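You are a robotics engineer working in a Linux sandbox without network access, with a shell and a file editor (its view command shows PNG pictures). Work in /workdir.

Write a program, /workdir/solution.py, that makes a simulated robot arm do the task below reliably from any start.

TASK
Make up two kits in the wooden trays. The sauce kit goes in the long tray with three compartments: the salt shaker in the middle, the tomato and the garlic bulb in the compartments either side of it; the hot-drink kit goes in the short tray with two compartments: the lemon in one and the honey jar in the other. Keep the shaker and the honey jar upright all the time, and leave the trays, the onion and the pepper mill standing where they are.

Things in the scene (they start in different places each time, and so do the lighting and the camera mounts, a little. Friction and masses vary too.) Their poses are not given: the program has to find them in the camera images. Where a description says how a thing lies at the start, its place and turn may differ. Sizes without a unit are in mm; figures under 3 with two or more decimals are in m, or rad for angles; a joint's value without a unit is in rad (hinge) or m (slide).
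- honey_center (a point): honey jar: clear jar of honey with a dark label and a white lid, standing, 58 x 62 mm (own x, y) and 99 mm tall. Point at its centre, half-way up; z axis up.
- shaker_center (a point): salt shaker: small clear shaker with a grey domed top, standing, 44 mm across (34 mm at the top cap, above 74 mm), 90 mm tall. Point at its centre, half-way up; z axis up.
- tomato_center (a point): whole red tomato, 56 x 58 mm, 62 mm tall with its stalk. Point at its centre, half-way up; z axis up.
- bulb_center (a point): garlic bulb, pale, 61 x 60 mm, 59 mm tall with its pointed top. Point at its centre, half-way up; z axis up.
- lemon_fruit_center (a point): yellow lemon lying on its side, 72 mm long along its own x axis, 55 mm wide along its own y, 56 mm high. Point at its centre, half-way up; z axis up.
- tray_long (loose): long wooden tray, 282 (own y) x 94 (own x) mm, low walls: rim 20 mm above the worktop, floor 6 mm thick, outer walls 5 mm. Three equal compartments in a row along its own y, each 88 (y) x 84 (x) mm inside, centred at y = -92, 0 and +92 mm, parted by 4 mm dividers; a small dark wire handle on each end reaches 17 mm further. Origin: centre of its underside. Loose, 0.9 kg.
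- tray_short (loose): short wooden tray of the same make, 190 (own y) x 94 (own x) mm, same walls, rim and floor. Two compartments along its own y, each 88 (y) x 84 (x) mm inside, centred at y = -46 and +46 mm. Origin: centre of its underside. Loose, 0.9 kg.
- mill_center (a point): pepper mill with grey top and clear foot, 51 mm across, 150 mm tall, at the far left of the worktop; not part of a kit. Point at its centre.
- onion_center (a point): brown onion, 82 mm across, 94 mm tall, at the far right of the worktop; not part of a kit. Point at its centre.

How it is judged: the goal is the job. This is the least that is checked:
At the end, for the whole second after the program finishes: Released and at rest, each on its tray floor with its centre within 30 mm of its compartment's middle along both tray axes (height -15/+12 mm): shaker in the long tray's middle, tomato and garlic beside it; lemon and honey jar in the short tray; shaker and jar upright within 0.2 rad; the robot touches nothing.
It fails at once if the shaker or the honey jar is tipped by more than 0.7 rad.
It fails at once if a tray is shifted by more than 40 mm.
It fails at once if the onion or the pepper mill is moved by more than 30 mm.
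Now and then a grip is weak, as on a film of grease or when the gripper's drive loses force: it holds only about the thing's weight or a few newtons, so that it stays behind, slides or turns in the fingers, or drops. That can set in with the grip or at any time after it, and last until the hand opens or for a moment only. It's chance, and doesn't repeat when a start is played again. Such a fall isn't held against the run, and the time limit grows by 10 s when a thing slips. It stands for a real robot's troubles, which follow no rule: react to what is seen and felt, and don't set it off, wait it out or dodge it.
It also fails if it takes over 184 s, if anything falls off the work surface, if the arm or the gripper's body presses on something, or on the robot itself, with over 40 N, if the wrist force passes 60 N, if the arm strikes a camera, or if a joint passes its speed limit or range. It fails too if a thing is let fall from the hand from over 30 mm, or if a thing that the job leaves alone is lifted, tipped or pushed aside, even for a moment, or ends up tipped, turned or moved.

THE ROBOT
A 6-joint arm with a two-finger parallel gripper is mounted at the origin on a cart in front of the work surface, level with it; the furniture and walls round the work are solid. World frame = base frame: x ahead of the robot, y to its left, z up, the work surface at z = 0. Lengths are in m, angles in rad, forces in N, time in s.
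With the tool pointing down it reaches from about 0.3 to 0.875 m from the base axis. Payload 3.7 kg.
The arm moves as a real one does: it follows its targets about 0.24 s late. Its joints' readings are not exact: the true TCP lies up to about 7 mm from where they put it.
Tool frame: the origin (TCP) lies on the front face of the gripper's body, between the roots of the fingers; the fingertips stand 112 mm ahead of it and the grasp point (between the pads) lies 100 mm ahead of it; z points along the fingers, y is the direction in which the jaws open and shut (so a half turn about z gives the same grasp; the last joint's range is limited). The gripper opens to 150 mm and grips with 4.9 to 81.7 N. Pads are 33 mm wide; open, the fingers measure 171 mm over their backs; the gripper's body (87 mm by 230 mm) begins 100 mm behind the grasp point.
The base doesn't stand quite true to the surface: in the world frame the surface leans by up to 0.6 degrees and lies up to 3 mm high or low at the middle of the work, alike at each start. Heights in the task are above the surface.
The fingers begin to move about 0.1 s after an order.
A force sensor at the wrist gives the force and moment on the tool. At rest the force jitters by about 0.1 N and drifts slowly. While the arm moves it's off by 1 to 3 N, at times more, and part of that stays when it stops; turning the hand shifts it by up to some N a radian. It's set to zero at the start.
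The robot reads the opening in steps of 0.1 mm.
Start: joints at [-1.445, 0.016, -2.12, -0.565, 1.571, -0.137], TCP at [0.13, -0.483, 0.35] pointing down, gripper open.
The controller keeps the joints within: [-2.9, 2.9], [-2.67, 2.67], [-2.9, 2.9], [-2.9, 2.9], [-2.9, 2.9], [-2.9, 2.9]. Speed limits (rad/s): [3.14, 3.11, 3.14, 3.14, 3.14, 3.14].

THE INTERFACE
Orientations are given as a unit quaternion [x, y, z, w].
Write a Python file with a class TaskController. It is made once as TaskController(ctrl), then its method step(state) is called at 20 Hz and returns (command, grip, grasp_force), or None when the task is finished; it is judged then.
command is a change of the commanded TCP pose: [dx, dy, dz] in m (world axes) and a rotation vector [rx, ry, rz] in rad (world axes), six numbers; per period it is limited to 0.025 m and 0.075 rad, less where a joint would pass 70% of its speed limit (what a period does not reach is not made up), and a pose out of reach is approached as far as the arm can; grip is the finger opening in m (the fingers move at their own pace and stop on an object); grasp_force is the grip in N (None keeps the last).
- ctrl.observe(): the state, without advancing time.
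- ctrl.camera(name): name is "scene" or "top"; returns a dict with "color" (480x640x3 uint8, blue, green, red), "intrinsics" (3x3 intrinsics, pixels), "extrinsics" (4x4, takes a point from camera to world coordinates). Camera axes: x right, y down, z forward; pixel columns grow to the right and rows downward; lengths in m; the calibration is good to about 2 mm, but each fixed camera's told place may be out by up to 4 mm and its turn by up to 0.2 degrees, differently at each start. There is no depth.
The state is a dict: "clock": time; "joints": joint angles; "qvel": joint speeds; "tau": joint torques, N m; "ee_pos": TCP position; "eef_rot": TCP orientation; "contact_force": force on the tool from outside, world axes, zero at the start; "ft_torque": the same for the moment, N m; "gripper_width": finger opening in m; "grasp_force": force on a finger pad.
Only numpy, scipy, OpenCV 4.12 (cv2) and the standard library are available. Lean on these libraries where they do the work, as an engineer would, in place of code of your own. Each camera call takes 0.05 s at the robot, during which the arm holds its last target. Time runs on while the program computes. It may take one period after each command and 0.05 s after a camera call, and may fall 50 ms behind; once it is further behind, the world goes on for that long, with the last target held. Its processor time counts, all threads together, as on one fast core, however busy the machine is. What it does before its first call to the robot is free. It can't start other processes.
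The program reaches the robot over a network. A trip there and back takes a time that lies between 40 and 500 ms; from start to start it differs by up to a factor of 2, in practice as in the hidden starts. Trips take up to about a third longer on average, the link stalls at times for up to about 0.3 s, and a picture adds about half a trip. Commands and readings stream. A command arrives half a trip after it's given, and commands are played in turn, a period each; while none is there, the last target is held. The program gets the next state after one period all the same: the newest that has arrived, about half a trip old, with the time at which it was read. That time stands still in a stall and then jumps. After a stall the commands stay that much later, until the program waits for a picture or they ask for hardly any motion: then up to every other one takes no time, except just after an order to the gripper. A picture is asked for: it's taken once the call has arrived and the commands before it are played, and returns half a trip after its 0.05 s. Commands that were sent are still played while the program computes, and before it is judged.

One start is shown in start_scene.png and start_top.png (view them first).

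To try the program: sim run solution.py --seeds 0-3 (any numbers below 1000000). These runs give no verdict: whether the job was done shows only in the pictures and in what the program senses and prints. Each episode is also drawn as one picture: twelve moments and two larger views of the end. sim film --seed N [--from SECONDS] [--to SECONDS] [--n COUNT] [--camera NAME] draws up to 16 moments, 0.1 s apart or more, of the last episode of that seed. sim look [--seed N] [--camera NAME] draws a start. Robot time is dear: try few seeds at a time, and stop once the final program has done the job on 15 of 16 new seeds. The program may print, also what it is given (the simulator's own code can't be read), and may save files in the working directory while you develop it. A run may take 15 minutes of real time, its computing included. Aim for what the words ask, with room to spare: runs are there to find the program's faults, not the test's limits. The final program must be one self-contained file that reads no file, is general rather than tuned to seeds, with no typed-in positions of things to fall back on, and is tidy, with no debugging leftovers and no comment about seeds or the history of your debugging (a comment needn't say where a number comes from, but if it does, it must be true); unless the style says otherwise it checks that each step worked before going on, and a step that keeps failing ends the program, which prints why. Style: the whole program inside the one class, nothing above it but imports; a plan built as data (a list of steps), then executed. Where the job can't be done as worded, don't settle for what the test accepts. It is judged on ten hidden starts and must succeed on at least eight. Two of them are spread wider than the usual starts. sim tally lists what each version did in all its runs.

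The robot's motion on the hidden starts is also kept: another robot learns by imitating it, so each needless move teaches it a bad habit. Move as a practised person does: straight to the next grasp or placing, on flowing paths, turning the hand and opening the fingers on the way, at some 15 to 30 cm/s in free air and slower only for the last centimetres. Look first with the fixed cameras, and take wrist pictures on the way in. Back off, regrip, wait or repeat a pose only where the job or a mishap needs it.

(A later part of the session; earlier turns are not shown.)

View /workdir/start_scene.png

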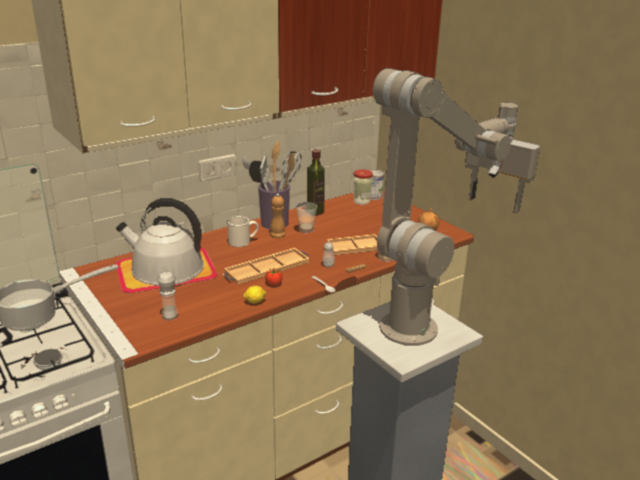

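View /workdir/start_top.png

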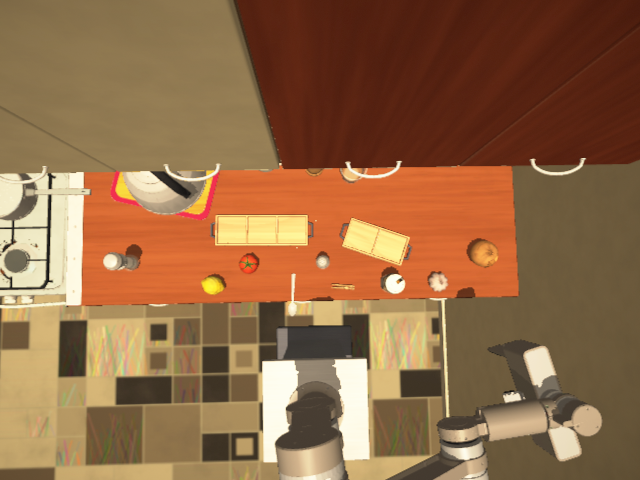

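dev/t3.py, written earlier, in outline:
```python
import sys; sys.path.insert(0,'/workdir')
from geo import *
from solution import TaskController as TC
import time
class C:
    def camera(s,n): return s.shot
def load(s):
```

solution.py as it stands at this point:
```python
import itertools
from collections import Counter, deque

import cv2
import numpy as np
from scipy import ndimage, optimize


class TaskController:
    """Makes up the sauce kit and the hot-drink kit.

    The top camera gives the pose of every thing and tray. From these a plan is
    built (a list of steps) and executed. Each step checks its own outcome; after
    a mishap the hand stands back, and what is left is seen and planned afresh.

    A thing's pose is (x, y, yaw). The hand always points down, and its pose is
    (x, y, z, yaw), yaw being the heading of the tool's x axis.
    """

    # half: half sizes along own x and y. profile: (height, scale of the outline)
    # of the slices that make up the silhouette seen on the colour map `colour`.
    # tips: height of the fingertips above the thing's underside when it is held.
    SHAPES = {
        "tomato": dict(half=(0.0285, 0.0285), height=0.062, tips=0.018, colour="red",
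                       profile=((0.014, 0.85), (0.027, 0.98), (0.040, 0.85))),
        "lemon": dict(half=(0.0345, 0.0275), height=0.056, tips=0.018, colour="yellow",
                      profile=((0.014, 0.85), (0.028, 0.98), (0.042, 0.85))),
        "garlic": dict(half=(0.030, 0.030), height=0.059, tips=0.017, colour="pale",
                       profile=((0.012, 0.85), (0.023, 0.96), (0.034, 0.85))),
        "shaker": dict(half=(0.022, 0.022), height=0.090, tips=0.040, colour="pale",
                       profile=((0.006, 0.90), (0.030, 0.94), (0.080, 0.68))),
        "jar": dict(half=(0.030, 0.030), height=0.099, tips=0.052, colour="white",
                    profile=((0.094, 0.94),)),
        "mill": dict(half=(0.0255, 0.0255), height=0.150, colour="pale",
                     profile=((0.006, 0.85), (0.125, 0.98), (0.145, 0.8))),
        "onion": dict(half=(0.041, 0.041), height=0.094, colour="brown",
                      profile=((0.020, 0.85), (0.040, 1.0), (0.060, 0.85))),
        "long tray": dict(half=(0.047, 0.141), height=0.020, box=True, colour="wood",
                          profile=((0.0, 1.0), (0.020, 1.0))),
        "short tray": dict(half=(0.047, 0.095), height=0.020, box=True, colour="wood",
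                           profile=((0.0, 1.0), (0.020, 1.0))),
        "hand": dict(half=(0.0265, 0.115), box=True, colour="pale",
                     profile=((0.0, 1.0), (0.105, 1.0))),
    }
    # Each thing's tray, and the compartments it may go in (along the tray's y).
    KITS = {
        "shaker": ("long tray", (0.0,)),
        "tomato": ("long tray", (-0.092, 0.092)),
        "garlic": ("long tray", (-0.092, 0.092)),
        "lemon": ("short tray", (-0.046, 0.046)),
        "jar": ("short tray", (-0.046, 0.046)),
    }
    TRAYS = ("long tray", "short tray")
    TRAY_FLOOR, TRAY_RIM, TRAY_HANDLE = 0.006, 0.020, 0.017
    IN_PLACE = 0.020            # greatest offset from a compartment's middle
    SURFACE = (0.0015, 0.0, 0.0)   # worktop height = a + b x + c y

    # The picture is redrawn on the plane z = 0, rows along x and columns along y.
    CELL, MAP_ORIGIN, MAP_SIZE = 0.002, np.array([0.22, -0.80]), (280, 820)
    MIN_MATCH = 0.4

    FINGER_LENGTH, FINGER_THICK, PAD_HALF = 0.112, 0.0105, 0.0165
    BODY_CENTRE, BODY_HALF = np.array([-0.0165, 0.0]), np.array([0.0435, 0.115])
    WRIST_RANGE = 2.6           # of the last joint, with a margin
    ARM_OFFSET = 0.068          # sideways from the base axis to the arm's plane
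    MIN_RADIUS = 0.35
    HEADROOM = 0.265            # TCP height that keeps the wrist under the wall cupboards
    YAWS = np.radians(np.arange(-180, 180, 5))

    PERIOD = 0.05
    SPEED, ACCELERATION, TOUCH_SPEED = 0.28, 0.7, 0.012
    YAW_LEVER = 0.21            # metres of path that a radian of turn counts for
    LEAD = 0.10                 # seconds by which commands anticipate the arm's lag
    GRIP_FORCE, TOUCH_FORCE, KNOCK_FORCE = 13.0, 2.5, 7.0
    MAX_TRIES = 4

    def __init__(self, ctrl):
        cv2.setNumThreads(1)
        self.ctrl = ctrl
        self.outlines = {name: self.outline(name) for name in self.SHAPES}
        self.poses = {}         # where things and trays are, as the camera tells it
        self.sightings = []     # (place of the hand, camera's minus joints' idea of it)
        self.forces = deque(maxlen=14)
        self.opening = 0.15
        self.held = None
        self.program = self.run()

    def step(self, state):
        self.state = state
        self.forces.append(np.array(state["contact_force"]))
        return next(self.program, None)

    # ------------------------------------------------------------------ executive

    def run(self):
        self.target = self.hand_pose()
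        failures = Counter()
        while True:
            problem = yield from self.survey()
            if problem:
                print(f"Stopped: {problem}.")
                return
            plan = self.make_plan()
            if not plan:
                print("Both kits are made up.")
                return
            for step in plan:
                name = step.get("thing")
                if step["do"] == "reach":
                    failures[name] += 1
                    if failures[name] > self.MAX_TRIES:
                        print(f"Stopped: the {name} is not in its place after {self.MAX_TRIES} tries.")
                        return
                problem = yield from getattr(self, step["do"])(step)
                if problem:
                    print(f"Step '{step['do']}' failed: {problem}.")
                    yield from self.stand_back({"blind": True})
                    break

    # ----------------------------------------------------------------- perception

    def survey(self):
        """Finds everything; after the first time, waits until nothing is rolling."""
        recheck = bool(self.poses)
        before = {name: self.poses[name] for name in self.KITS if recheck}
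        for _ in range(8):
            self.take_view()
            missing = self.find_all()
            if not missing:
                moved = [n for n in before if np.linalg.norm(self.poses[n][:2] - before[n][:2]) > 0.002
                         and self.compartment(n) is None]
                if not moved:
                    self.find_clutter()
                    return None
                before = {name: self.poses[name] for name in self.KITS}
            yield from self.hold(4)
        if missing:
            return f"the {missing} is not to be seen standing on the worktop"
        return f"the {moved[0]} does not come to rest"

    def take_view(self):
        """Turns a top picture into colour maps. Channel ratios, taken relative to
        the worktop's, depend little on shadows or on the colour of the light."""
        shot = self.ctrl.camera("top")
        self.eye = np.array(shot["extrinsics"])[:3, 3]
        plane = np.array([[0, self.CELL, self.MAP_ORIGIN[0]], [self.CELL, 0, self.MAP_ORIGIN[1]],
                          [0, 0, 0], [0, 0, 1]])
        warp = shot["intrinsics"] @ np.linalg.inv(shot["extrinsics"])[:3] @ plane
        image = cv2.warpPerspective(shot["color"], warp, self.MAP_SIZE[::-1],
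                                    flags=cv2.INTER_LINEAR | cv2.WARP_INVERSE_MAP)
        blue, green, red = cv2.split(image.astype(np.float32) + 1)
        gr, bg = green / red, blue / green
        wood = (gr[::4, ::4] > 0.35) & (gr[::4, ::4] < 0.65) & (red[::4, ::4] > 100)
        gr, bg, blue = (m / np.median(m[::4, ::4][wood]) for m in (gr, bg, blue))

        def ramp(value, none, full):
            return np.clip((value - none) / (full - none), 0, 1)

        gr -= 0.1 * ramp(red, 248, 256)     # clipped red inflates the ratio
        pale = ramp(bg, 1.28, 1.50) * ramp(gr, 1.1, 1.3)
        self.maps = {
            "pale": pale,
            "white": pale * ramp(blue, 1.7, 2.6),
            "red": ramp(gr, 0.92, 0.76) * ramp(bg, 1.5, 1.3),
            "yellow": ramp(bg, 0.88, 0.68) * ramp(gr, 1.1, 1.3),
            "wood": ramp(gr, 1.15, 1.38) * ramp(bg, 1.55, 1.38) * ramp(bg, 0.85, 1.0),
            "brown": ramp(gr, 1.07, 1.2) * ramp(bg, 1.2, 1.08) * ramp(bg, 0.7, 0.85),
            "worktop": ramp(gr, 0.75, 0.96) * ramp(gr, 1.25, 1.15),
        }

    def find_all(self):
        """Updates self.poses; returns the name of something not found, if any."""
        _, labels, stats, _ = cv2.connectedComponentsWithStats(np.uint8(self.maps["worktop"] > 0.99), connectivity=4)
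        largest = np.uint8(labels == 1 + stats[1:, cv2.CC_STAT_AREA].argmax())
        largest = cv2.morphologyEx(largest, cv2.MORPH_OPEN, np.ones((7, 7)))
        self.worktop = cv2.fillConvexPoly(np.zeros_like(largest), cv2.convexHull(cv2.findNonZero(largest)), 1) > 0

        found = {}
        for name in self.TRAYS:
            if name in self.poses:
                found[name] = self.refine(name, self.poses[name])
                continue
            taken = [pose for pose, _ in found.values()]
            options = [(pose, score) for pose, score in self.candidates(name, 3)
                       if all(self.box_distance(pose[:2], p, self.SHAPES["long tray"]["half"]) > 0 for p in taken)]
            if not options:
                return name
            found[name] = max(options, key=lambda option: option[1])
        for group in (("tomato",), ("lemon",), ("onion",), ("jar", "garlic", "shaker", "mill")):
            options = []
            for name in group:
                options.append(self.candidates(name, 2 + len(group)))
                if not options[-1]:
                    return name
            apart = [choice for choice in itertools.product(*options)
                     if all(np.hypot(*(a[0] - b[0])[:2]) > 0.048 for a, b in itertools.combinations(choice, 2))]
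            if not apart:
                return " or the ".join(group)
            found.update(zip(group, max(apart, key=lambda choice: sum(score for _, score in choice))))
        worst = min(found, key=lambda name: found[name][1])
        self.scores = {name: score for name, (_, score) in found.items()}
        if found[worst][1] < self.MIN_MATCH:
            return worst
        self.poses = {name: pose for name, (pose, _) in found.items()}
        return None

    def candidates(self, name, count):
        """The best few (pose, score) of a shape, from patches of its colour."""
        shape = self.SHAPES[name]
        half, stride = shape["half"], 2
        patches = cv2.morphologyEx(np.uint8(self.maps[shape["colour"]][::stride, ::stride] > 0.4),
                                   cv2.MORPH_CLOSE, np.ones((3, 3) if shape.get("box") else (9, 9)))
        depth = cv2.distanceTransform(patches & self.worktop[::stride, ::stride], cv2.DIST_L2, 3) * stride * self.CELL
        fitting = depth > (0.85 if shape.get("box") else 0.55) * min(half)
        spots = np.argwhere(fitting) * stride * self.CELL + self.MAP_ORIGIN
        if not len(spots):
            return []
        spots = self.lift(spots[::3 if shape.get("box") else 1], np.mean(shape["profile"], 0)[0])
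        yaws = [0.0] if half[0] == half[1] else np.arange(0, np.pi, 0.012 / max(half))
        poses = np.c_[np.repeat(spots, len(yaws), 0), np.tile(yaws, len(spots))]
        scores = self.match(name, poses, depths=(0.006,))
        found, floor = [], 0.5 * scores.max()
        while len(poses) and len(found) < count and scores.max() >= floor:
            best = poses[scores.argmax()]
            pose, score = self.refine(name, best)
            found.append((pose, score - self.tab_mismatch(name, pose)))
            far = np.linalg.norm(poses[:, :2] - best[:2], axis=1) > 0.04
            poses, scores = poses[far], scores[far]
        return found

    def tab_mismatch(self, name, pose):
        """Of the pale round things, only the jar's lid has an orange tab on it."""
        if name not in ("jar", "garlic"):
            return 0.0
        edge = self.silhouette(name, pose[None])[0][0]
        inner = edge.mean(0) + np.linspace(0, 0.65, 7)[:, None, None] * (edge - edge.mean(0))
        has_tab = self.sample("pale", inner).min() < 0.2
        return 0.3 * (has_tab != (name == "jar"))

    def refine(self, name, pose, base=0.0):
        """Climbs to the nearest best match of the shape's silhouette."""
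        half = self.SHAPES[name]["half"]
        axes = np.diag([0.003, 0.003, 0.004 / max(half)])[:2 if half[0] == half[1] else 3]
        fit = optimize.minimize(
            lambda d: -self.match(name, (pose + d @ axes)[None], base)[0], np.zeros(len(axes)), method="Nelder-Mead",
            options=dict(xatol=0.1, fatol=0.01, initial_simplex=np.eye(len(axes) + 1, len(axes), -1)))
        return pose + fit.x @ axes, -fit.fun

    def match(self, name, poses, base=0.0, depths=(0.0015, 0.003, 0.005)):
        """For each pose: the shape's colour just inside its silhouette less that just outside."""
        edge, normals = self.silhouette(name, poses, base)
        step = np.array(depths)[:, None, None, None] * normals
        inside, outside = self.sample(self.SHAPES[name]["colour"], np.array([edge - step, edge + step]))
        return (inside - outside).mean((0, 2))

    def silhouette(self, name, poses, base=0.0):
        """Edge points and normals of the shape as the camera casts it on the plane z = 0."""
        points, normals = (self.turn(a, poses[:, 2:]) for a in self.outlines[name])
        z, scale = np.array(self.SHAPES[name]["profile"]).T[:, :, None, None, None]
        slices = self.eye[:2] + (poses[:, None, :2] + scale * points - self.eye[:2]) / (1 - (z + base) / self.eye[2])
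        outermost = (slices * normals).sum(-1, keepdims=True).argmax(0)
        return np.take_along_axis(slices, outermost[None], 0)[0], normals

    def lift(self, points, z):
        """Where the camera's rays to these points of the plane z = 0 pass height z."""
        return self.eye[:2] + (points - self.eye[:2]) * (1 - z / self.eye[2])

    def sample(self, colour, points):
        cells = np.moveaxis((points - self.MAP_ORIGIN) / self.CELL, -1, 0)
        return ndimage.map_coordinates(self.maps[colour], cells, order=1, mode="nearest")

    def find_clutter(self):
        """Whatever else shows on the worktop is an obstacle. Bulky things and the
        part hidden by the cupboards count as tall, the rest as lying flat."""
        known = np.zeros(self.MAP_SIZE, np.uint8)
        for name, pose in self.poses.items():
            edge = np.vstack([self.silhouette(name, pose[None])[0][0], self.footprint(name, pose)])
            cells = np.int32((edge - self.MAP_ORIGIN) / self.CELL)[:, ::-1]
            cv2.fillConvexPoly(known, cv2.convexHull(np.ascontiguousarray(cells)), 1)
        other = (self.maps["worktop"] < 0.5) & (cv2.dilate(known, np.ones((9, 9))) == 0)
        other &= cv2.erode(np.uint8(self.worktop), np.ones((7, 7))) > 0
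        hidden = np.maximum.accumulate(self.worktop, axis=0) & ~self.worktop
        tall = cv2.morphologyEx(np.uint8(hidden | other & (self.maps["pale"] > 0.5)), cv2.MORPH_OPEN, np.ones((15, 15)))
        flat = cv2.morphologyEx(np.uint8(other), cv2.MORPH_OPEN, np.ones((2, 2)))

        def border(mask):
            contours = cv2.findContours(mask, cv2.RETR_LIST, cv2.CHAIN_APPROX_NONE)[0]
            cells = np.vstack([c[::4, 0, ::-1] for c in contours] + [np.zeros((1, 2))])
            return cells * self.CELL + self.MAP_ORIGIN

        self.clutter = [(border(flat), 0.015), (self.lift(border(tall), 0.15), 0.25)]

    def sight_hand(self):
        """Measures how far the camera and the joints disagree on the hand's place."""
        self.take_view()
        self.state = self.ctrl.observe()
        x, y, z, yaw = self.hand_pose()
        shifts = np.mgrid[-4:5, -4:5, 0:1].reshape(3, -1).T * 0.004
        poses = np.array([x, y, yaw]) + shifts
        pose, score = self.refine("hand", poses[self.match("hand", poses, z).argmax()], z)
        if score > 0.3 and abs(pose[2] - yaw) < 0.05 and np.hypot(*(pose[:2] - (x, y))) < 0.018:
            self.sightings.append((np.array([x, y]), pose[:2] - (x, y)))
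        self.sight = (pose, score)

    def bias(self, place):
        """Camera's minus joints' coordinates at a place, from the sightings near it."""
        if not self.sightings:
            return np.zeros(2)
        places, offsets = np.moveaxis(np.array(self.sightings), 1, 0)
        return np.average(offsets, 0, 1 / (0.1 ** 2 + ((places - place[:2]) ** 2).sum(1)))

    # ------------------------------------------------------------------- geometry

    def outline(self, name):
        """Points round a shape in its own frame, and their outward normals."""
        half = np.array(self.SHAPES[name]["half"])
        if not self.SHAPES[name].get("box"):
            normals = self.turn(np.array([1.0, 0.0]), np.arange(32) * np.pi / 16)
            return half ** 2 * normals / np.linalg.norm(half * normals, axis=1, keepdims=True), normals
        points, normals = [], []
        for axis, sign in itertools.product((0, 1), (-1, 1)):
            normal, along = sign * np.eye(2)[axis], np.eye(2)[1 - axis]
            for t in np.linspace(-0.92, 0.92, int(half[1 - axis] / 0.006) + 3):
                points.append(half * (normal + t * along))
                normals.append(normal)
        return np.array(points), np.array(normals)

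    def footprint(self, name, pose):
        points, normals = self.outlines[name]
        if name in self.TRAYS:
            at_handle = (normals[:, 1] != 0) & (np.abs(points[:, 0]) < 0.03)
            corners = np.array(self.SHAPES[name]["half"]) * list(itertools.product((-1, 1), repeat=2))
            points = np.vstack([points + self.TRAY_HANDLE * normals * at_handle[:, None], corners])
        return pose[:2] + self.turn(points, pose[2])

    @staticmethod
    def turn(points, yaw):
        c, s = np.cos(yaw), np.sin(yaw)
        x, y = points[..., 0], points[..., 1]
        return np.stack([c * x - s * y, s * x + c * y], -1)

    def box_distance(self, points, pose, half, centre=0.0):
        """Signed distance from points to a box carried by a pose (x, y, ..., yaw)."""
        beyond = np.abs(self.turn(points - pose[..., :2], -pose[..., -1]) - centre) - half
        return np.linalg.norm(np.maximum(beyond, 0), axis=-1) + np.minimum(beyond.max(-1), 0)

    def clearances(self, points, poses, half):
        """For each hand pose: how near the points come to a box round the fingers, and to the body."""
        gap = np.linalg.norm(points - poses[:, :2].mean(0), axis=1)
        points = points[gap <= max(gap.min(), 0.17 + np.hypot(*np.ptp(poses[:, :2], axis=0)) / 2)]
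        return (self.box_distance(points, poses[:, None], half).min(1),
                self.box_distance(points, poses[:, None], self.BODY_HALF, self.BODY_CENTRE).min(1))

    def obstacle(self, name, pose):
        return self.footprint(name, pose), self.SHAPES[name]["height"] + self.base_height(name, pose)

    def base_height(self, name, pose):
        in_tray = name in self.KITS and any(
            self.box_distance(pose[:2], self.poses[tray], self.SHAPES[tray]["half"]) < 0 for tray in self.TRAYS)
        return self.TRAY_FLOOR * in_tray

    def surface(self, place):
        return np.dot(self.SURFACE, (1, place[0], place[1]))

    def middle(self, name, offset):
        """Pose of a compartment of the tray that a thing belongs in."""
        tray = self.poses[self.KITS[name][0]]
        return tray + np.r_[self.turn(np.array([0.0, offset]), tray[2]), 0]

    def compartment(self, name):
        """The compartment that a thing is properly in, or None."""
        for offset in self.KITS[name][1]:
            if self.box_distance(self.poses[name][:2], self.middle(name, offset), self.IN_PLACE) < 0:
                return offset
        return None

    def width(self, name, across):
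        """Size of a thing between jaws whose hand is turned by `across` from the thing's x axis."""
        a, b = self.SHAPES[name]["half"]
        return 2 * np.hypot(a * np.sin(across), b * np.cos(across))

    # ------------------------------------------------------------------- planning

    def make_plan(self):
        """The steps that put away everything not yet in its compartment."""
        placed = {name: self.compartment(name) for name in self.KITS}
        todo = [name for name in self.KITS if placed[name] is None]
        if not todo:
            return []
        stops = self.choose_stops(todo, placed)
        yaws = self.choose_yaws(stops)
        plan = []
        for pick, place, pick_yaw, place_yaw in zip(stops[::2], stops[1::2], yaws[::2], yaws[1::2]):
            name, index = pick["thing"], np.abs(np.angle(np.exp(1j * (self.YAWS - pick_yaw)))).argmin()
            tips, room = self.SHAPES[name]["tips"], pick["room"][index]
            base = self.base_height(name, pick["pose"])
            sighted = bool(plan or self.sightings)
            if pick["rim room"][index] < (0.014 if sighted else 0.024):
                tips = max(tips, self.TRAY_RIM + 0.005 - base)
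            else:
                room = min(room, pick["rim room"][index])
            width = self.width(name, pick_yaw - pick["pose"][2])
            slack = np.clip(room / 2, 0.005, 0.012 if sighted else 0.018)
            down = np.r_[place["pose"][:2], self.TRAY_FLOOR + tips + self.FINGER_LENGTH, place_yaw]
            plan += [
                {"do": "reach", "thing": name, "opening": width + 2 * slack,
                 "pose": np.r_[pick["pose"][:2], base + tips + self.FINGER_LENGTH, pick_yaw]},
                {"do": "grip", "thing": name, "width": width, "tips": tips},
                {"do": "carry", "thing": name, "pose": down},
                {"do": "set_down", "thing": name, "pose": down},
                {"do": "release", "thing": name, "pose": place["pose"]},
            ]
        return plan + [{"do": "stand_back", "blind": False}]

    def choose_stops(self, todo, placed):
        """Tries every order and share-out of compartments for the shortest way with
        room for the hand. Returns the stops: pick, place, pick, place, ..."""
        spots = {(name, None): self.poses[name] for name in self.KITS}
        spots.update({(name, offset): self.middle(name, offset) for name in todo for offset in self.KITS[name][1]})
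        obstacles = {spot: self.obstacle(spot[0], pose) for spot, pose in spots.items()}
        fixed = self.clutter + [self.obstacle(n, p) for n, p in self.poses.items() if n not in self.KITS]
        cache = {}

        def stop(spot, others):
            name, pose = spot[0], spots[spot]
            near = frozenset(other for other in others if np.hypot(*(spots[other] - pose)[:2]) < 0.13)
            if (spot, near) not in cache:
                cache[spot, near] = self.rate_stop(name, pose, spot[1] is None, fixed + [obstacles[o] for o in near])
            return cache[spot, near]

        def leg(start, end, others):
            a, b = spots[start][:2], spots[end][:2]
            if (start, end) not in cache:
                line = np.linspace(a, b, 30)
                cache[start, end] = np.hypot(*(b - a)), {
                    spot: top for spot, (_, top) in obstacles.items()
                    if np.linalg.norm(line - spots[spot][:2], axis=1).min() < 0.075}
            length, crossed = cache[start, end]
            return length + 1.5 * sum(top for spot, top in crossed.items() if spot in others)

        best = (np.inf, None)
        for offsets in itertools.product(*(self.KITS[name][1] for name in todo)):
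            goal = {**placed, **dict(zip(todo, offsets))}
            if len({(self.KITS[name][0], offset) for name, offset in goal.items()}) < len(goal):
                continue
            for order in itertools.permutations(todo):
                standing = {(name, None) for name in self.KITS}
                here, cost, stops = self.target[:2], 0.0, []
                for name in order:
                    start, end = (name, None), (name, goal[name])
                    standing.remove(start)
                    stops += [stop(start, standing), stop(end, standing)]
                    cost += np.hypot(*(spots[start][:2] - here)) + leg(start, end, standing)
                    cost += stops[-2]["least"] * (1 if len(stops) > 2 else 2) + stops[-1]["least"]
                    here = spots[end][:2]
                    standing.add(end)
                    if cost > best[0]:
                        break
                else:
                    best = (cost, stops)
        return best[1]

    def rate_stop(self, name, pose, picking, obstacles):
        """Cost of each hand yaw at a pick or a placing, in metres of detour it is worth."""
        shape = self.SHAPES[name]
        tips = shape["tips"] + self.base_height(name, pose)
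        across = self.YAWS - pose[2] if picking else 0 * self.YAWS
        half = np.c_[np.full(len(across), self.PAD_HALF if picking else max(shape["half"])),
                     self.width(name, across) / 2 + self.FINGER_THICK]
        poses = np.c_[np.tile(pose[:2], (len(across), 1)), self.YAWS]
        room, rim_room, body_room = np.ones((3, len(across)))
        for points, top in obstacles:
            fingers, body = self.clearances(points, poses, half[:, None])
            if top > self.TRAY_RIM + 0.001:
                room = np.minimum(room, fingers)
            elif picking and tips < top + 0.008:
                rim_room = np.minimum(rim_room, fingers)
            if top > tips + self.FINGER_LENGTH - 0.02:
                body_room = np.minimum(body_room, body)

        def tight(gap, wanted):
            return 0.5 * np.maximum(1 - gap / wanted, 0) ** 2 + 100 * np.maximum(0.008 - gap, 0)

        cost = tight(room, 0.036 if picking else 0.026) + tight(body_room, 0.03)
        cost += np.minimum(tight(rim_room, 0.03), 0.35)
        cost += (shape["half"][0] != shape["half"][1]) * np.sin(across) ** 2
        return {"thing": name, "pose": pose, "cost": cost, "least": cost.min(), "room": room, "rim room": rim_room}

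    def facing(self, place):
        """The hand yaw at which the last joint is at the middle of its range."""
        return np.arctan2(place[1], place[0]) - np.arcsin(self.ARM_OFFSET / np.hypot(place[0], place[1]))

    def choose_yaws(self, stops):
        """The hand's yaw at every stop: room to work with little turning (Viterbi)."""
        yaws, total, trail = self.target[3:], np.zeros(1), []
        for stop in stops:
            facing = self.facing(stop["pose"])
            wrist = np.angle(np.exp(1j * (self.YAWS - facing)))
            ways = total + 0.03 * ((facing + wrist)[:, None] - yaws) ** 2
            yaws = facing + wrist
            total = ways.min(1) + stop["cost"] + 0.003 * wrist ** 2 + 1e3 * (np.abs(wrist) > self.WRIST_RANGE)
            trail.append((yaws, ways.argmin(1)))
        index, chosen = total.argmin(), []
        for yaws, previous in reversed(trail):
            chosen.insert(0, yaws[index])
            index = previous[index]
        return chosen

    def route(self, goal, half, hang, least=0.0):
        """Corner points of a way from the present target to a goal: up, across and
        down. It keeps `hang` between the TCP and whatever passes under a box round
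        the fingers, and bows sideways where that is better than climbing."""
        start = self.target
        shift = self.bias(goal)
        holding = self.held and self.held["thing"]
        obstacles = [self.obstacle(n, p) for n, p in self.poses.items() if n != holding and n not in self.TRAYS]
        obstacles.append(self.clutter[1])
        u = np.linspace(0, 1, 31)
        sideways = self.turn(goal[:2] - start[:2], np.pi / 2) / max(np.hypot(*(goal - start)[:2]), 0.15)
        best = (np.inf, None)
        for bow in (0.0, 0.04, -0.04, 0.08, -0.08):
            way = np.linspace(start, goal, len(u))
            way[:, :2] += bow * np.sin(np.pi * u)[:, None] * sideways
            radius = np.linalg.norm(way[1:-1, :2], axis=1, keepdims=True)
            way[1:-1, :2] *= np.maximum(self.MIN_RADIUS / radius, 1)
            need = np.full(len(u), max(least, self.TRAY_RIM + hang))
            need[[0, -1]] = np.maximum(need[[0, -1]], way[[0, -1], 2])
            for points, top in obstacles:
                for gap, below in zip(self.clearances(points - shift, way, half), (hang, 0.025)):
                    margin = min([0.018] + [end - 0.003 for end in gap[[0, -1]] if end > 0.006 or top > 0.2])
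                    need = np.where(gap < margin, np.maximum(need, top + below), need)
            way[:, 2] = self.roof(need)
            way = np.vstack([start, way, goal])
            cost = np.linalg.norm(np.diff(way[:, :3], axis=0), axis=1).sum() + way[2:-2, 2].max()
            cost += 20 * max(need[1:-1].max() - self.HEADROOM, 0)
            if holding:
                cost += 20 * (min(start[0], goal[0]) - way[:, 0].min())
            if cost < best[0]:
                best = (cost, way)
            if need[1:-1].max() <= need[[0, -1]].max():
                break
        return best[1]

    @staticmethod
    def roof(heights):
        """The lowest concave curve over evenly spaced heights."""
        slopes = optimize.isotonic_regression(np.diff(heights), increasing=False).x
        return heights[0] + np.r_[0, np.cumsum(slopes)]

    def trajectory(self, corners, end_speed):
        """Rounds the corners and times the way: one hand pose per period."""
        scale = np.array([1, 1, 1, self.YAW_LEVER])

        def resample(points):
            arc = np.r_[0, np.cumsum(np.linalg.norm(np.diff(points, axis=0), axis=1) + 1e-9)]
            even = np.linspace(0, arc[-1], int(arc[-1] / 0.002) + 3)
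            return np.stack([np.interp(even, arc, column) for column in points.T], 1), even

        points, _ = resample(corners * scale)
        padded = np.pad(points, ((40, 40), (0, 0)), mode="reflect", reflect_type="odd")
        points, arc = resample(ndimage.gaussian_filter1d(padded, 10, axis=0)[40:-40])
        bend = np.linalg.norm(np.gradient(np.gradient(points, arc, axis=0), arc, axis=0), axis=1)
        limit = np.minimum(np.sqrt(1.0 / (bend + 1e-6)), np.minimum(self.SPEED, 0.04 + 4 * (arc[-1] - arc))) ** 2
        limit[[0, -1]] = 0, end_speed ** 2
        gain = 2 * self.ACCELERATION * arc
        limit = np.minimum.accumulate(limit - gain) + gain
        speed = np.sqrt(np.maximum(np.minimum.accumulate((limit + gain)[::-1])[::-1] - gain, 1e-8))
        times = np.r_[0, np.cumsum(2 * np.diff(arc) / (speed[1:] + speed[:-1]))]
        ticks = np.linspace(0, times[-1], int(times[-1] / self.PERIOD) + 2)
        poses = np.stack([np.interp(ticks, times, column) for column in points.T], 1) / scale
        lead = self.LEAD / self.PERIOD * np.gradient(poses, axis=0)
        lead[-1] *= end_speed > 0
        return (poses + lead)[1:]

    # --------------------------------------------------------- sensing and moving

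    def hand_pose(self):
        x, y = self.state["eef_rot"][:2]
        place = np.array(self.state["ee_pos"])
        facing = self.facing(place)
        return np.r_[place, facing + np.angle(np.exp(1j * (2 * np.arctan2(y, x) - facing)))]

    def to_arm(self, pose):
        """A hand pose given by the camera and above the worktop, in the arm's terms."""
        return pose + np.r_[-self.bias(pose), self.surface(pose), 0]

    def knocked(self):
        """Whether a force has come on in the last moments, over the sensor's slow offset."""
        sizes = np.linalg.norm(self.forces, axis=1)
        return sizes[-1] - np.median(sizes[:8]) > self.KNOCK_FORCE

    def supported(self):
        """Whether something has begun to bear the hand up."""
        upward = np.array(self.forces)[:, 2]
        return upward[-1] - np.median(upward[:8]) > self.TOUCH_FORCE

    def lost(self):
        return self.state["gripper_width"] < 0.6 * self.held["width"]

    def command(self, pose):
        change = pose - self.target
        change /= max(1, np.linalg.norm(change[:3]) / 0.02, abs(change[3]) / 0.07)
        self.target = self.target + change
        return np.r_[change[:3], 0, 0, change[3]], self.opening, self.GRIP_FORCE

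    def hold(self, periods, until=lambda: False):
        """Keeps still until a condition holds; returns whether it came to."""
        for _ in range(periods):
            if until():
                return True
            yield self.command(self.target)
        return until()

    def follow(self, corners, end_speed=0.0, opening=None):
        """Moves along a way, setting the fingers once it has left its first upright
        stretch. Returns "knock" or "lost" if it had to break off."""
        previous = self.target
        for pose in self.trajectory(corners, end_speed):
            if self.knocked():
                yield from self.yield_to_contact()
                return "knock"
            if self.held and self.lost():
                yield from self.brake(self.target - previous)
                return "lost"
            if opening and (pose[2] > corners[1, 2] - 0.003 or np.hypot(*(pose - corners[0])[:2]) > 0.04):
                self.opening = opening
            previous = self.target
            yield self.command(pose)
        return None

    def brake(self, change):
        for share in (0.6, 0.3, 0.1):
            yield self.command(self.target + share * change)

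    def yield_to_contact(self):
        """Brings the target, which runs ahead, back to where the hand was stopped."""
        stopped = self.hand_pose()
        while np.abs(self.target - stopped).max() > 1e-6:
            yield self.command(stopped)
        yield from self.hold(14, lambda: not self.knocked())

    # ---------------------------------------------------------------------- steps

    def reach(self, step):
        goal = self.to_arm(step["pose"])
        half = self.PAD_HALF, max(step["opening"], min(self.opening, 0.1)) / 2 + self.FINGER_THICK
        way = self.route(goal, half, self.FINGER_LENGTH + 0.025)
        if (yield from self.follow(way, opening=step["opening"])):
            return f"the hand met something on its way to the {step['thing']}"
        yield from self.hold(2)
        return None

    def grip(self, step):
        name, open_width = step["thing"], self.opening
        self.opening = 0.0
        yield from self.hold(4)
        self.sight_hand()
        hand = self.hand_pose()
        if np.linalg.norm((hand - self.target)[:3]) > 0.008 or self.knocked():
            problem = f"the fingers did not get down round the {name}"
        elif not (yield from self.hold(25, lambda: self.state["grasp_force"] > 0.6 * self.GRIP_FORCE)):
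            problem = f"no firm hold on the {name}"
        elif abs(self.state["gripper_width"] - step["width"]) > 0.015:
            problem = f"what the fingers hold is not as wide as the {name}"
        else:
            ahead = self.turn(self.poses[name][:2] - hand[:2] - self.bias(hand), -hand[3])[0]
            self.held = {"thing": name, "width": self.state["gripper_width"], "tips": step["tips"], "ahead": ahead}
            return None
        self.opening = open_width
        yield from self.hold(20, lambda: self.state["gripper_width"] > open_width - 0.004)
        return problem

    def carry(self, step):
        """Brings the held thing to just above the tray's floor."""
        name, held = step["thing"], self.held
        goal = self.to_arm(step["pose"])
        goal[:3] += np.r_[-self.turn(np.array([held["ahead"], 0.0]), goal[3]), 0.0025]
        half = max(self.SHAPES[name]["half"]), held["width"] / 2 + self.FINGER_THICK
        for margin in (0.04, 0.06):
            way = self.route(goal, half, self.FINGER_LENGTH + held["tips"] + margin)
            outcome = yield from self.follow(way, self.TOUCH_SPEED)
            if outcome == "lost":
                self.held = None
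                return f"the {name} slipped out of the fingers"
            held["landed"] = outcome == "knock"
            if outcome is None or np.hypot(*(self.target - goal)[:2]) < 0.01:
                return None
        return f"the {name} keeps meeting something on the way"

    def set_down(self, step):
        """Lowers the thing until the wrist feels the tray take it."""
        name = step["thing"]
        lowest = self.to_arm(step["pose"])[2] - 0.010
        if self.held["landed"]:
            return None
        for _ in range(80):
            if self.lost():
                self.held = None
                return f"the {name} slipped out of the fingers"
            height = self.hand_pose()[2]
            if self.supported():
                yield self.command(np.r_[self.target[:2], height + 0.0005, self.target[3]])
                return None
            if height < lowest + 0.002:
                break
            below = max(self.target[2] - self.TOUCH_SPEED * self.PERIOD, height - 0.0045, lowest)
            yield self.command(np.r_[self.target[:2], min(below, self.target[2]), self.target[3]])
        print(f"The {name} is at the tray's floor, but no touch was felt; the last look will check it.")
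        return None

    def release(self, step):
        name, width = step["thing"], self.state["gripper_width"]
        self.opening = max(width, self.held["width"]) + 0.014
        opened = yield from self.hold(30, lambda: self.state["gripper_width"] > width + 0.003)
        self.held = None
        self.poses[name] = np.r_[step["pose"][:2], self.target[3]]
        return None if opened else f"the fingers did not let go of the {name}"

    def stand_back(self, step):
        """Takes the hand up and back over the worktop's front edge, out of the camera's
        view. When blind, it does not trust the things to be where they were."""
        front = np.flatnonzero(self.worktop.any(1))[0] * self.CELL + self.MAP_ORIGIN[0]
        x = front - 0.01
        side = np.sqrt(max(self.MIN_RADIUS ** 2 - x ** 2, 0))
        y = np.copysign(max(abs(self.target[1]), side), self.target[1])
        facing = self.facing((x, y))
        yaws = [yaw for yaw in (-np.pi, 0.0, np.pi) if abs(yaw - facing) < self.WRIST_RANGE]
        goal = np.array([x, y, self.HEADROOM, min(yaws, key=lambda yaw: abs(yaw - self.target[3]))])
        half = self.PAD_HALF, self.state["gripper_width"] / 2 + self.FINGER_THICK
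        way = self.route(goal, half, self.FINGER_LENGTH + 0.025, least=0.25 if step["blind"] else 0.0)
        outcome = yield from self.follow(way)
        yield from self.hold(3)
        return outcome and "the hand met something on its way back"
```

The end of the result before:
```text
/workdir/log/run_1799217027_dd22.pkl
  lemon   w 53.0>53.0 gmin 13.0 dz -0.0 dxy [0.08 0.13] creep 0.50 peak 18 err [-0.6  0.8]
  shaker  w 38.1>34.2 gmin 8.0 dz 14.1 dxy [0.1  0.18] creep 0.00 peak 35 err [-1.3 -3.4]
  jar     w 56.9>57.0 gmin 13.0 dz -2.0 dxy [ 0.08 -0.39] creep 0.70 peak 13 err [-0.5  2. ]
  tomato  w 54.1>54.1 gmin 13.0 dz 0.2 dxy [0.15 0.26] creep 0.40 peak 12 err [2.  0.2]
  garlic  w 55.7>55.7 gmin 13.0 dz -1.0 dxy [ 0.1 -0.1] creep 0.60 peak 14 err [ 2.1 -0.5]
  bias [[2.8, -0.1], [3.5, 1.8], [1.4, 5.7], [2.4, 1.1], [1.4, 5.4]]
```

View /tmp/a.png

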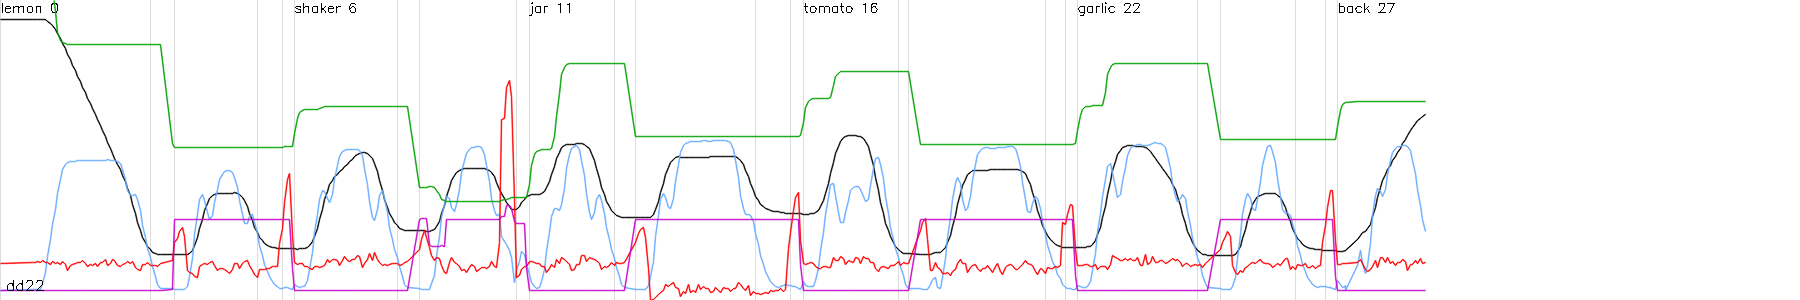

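```bash
cd /workdir; python3 - <<'E'
s=open('solution.py').read()
def R(a,b):
    global s
    assert s.count(a)==1,(a,s.count(a)); s=s.replace(a,b)
a=s.index("    def lost(self):"); b=s.index("    def stand_back(self, step):")
s=s[:a]+'''    def slipping(self):
        return (self.state["grasp_force"] < 0.8 * self.GRIP_FORCE
                or self.state["gripper_width"] < self.held["width"] - 0.002)

    def lost(self):
        return self.state["gripper_width"] < 0.6 * self.held["width"]

    def command(self, pose):
        change = pose - self.target
        change /= max(1, np.linalg.norm(change[:3]) / 0.024, abs(change[3]) / 0.07)
        self.target = self.target + change
        return np.r_[change[:3], 0, 0, change[3]], self.opening, self.GRIP_FORCE

    def command_height(self, z):
        return self.command(np.r_[self.target[:2], z, self.target[3]])

    def hold(self, periods, until=lambda: False):
        """Keeps still until a condition holds; returns whether it came to."""
        for _ in range(periods):
            if until():
                return True
            yield self.command(self.target)
        return until()

    def give_way(self):
        """Brings the target, which runs ahead, back to where the hand met something."""
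        stopped = self.hand_pose()
        while np.abs(self.target - stopped).max() > 1e-6:
            yield self.command(stopped)

    def bumped(self, start):
        """A knock, other than the load left from gripping or placing at the start of a move."""
        return np.linalg.norm((self.hand_pose() - start)[:3]) > 0.004 and self.knocked()

    def travel(self, corners, opening):
        """Moves the empty hand, setting the fingers once it is clear of its last stop.
        Returns whether it got through without a knock."""
        for pose in self.trajectory(corners, 0.0):
            if self.bumped(corners[0]):
                yield from self.give_way()
                yield from self.hold(14)
                return False
            if pose[2] > corners[1, 2] - 0.003 or np.hypot(*(pose - corners[0])[:2]) > 0.04:
                self.opening = opening
            yield self.command(pose)
        return True

    # ---------------------------------------------------------------------- steps

    def reach(self, step):
        goal = self.to_arm(step["pose"])
        half = self.PAD_HALF, max(step["opening"], min(self.opening, 0.1)) / 2 + self.FINGER_THICK
        if (yield from self.travel(self.route(goal, half, self.FINGER_LENGTH + 0.025), step["opening"])):
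            if not (yield from self.hold(2, self.knocked)):
                return None
            yield from self.give_way()
        return f"the hand met something on its way to the {step['thing']}"

    def grip(self, step):
        """Closes the fingers, sighting the hand meanwhile. A hold that feels weak is taken again."""
        name, wide = step["thing"], self.opening
        for _ in range(2):
            self.opening = 0.0
            blocked = yield from self.hold(4, lambda: self.knocked() and self.state["gripper_width"] > wide - 0.002)
            if blocked:
                yield from self.give_way()
            else:
                self.sight_hand()
                firm = yield from self.hold(16, lambda: self.state["grasp_force"] > 0.9 * self.GRIP_FORCE)
                hand, width = self.hand_pose(), self.state["gripper_width"]
                blocked = np.linalg.norm((hand - self.target)[:3]) > 0.008 or abs(width - step["width"]) > 0.015
                if firm and not blocked:
                    ahead = self.turn(self.poses[name][:2] - hand[:2] - self.bias(hand), -hand[3])[0]
                    self.held = {"width": width, "thing": name, "tips": step["tips"], "ahead": ahead}
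                    return None
            self.opening = wide
            yield from self.hold(5)
            yield from self.hold(20, lambda: self.state["gripper_width"] > wide - 0.006)
            if blocked:
                return f"the fingers did not close round the {name}"
        return f"no firm hold on the {name}"

    def carry(self, step):
        """Brings the held thing to just above the tray's floor. If it is felt to slip it
        may hang lower or fall, so the hand stays up and leaves the descent to set_down."""
        name, held = step["thing"], self.held
        goal = self.to_arm(step["pose"])
        goal[:3] += np.r_[-self.turn(np.array([held["ahead"], 0.0]), goal[3]), 0.0025]
        half = max(self.SHAPES[name]["half"]), held["width"] / 2 + self.FINGER_THICK
        wary, stay_above = False, 0.0
        for margin in (0.04, 0.06):
            way = self.route(goal, half, self.FINGER_LENGTH + held["tips"] + margin)
            pace = np.zeros(4)
            for pose in self.trajectory(way, self.TOUCH_SPEED):
                hand = self.hand_pose()
                if self.lost():
                    for share in (0.6, 0.3, 0.1):
                        yield self.command(self.target + share * pace)
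                    return self.let_slip()
                if self.bumped(way[0]):
                    break
                if self.slipping() and not wary:
                    wary = True
                    print(f"The {name} is slipping in the fingers.")
                if wary and (hand[2] > goal[2] + 0.02 or np.hypot(*(hand - goal)[:2]) > 0.02):
                    stay_above = min(goal[2] + 0.055, max(stay_above, hand[2], self.target[2]))
                pose[2] = max(pose[2], stay_above)
                pace = (pose - self.target) * (1, 1, 0, 1)
                yield self.command(pose)
                if wary and np.abs(pose - goal)[[0, 1, 3]].max() < 0.0005:
                    return None
            else:
                return None
            if np.hypot(*(hand - goal)[:2]) < 0.01 and hand[2] < goal[2] + 0.045:
                return None
            yield from self.give_way()
            yield from self.hold(14)
        self.held = None
        return f"the {name} keeps meeting something on the way"

    def let_slip(self):
        name, self.held = self.held["thing"], None
        return f"the {name} slipped out of the fingers"

    def set_down(self, step):
        """Lowers the thing until the wrist feels the tray take it. The arm is stiff, so
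        near the floor the target only ever runs a few millimetres ahead of the hand."""
        floor = self.to_arm(step["pose"])[2]
        for _ in range(120):
            height = self.hand_pose()[2]
            if self.lost():
                yield self.command_height(height + 0.01)
                return self.let_slip()
            if self.supported():
                self.held["rest"] = height + 0.0005
                return None
            if height < floor - 0.007:
                break
            haste = 3 if self.target[2] > floor + 0.004 else 1
            below = max(self.target[2] - haste * self.TOUCH_SPEED * self.PERIOD, height - haste * 0.0045)
            yield self.command_height(min(below, self.target[2]))
        print(f"No touch was felt under the {step['thing']}; it is let go at the tray's floor.")
        self.held["rest"] = self.hand_pose()[2]
        return None

    def release(self, step):
        """Opens the fingers while the hand takes its load off the tray."""
        name, held, width = step["thing"], self.held, self.state["gripper_width"]
        self.opening = max(width, held["width"]) + 0.014
        self.held = None
        self.poses[name] = np.r_[step["pose"][:2], self.target[3]]
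        for _ in range(30):
            yield self.command_height(held["rest"])
            if self.state["gripper_width"] > width + 0.003 and self.state["grasp_force"] < 1:
                return None
        return f"the fingers did not let go of the {name}"

'''+s[b:]
R('''        outcome = yield from self.follow(way)
        yield from self.hold(3)
        return outcome and "the hand met something on its way back"
''','''        through = yield from self.travel(way, self.opening)
        yield from self.hold(3)
        return None if through else "the hand met something on its way back"
''')
R("for _ in range(8):\n            self.take_view()","for _ in range(15):\n            self.take_view()")
open('solution.py','w').write(s)
E
cat solution.py dev/logger.py > dev/logged.py; sim run dev/logged.py --seeds 1-4; cd dev; python3 plot.py 4
python3 -c "
from t3 import *
ims=[]
for s in (15,116,34):
    t=load(s); t.take_view(); t.find_all(); ims.append(np.hstack([t.maps[k][40:200,60:260] for k in ('brown','worktop','wood','pale')]))
    u=np.int32(proj(L[s],np.r_[t.poses['onion'][:2],.04])[0]); print(L[s]['color'][u[1],u[0]-20:u[0]+20:4].tolist())
cv2.imwrite('/tmp/b.png',np.vstack(ims)*255)"
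```

View /tmp/a.png

View /tmp/b.png

```text
seed 1: ran (30.17 s, 0.82 s of it while the program computed)
  peaks (forces smoothed over 0.04 s; joint_speed as a share of its limit): {'wrist_N': 15.18, 'joint_speed': 0.31}
  printed:
    /workdir/log/run_1799217317_bd5e.pkl
    Both kits are made up.
seed 2: ran (28.43 s, 0.69 s of it while the program computed)
  peaks (forces smoothed over 0.04 s; joint_speed as a share of its limit): {'wrist_N': 16.37, 'joint_speed': 0.34}
  printed:
    /workdir/log/run_1799217318_039f.pkl
    Both kits are made up.
seed 3: ran (31.46 s, 0.75 s of it while the program computed)
  peaks (forces smoothed over 0.04 s; joint_speed as a share of its limit): {'wrist_N': 15.49, 'joint_speed': 0.36}
  printed:
    /workdir/log/run_1799217318_3627.pkl
    The jar is slipping in the fingers.
    Both kits are made up.
seed 4: ran (33.83 s, 0.74 s of it while the program computed)
  peaks (forces smoothed over 0.04 s; joint_speed as a share of its limit): {'wrist_N': 15.57, 'joint_speed': 0.27}
  printed:
    /workdir/log/run_1799217318_e421.pkl
    The garlic is slipping in the fingers.
    Both kits are made up.
seed 1 drawn, picture: /workdir/pics/film_9_1.png
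seed 2 drawn, picture: /workdir/pics/film_9_2.png
seed 3 drawn, picture: /workdir/pics/film_9_3.png
seed 4 drawn, picture: /workdir/pics/film_9_4.png
4 run
/workdir/log/run_1799217317_bd5e.pkl
  garlic  w 55.6>55.6 gmin 13.0 dz -0.2 dxy [0.11 0.07] creep 0.45 peak 14 err [ 2.7 -0.9]
  tomato  w 54.8>54.8 gmin 13.0 dz -0.6 dxy [ 0.05 -0.17] creep 0.50 peak 8 err [ 0.3 -0.1]
  lemon   w 53.5>53.5 gmin 13.0 dz 0.5 dxy [-0.04  0.17] creep 0.30 peak 14 err [ 1.1 -0.5]
  shaker  w 38.4>38.4 gmin 12.8 dz -3.1 dxy [ 0.14 -0.56] creep 0.75 peak 17 err [1.2 1.1]
  jar     w 55.9>55.9 gmin 13.0 dz 2.0 dxy [0.02 0.49] creep 0.20 peak 10 err [ 2.3 -0.4]
  bias [[-1.4, 4.5], [-3.4, 6.5], [-3.1, 6.8], [-6.1, 8.5], [-1.6, 5.0]]
/workdir/log/run_1799217318_039f.pkl
  jar     w 60.5>60.5 gmin 13.0 dz 0.2 dxy [0.05 0.25] creep 0.35 peak 6 err [4.4 3.1]
  lemon   w 53.4>53.4 gmin 13.0 dz -0.5 dxy [ 0.11 -0.02] creep 0.40 peak 15 err [0.4 1.2]
  shaker  w 37.5>37.5 gmin 12.8 dz 1.2 dxy [0.12 0.34] creep 0.30 peak 12 err [-0.3  2.9]
  tomato  w 54.9>54.9 gmin 13.0 dz -0.5 dxy [ 0.13 -0.  ] creep 0.45 peak 13 err [0.8 3.7]
  garlic  w 56.0>56.0 gmin 13.0 dz -0.7 dxy [ 0.12 -0.1 ] creep 0.50 peak 17 err [1.  3.2]
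  bias [[5.6, -0.1], [2.3, 4.1], [2.9, 1.9], [2.2, 6.1], [3.0, 4.5]]
/workdir/log/run_1799217318_3627.pkl
  tomato  w 53.5>53.5 gmin 13.0 dz -0.2 dxy [0.1  0.12] creep 0.50 peak 16 err [ 3.4 -0.5]
  garlic  w 56.4>56.4 gmin 13.0 dz -0.5 dxy [0.11 0.09] creep 0.40 peak 10 err [ 0.7 -1.1]
  lemon   w 53.1>53.1 gmin 13.0 dz -0.7 dxy [ 0.1  -0.03] creep 0.45 peak 15 err [-3.6  1.5]
  jar     w 59.2>55.7 gmin 12.9 dz -3.0 dxy [ 0.04 -0.34] creep 2.65 peak 12 err [-4.3  0.2]
  shaker  w 37.4>37.4 gmin 12.8 dz -0.7 dxy [ 0.1  -0.21] creep 0.55 peak 15 err [2.  0.5]
  bias [[1.6, -4.6], [1.1, -2.2], [-2.0, 2.1], [-3.5, 3.0], [-0.7, -1.0]]
/workdir/log/run_1799217318_e421.pkl
  jar     w 56.0>56.0 gmin 13.0 dz 2.2 dxy [0.07 0.6 ] creep 0.45 peak 9 err [4.4 2.7]
  garlic  w 58.1>55.5 gmin 13.0 dz -3.8 dxy [ 0.12 -0.44] creep 2.65 peak 12 err [2.4 2.9]
  lemon   w 53.0>53.0 gmin 13.0 dz 0.5 dxy [0.1  0.23] creep 0.30 peak 11 err [ 1.4 -1.6]
  tomato  w 54.2>54.2 gmin 13.0 dz -2.5 dxy [ 0.12 -0.46] creep 0.65 peak 16 err [1.8 1.5]
  shaker  w 37.5>37.5 gmin 12.8 dz -0.1 dxy [0.16 0.11] creep 0.45 peak 13 err [ 1.1 -0.2]
  bias [[-4.0, 1.6], [-4.9, 5.6], [-4.5, 4.0], [-4.9, 5.1], [-3.4, 1.9]]
[[44, 91, 184], [38, 77, 154], [43, 91, 153], [62, 134, 218], [77, 170, 248], [77, 167, 246], [59, 127, 208], [47, 99, 164], [81, 178, 250], [59, 123, 237]]
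[[57, 120, 233], [42, 86, 170], [45, 93, 161], [65, 138, 225], [78, 168, 247], [81, 175, 249], [61, 128, 207], [47, 97, 158], [77, 170, 246], [53, 110, 221]]
[[55, 116, 229], [36, 71, 142], [40, 83, 139], [56, 122, 200], [67, 144, 229], [67, 141, 227], [53, 114, 187], [56, 117, 189], [80, 173, 248], [55, 112, 226]]
[ WARN:0@1.088] global loadsave.cpp:1063 imwrite_ Unsupported depth image for selected encoder is fallbacked to CV_8U.
```

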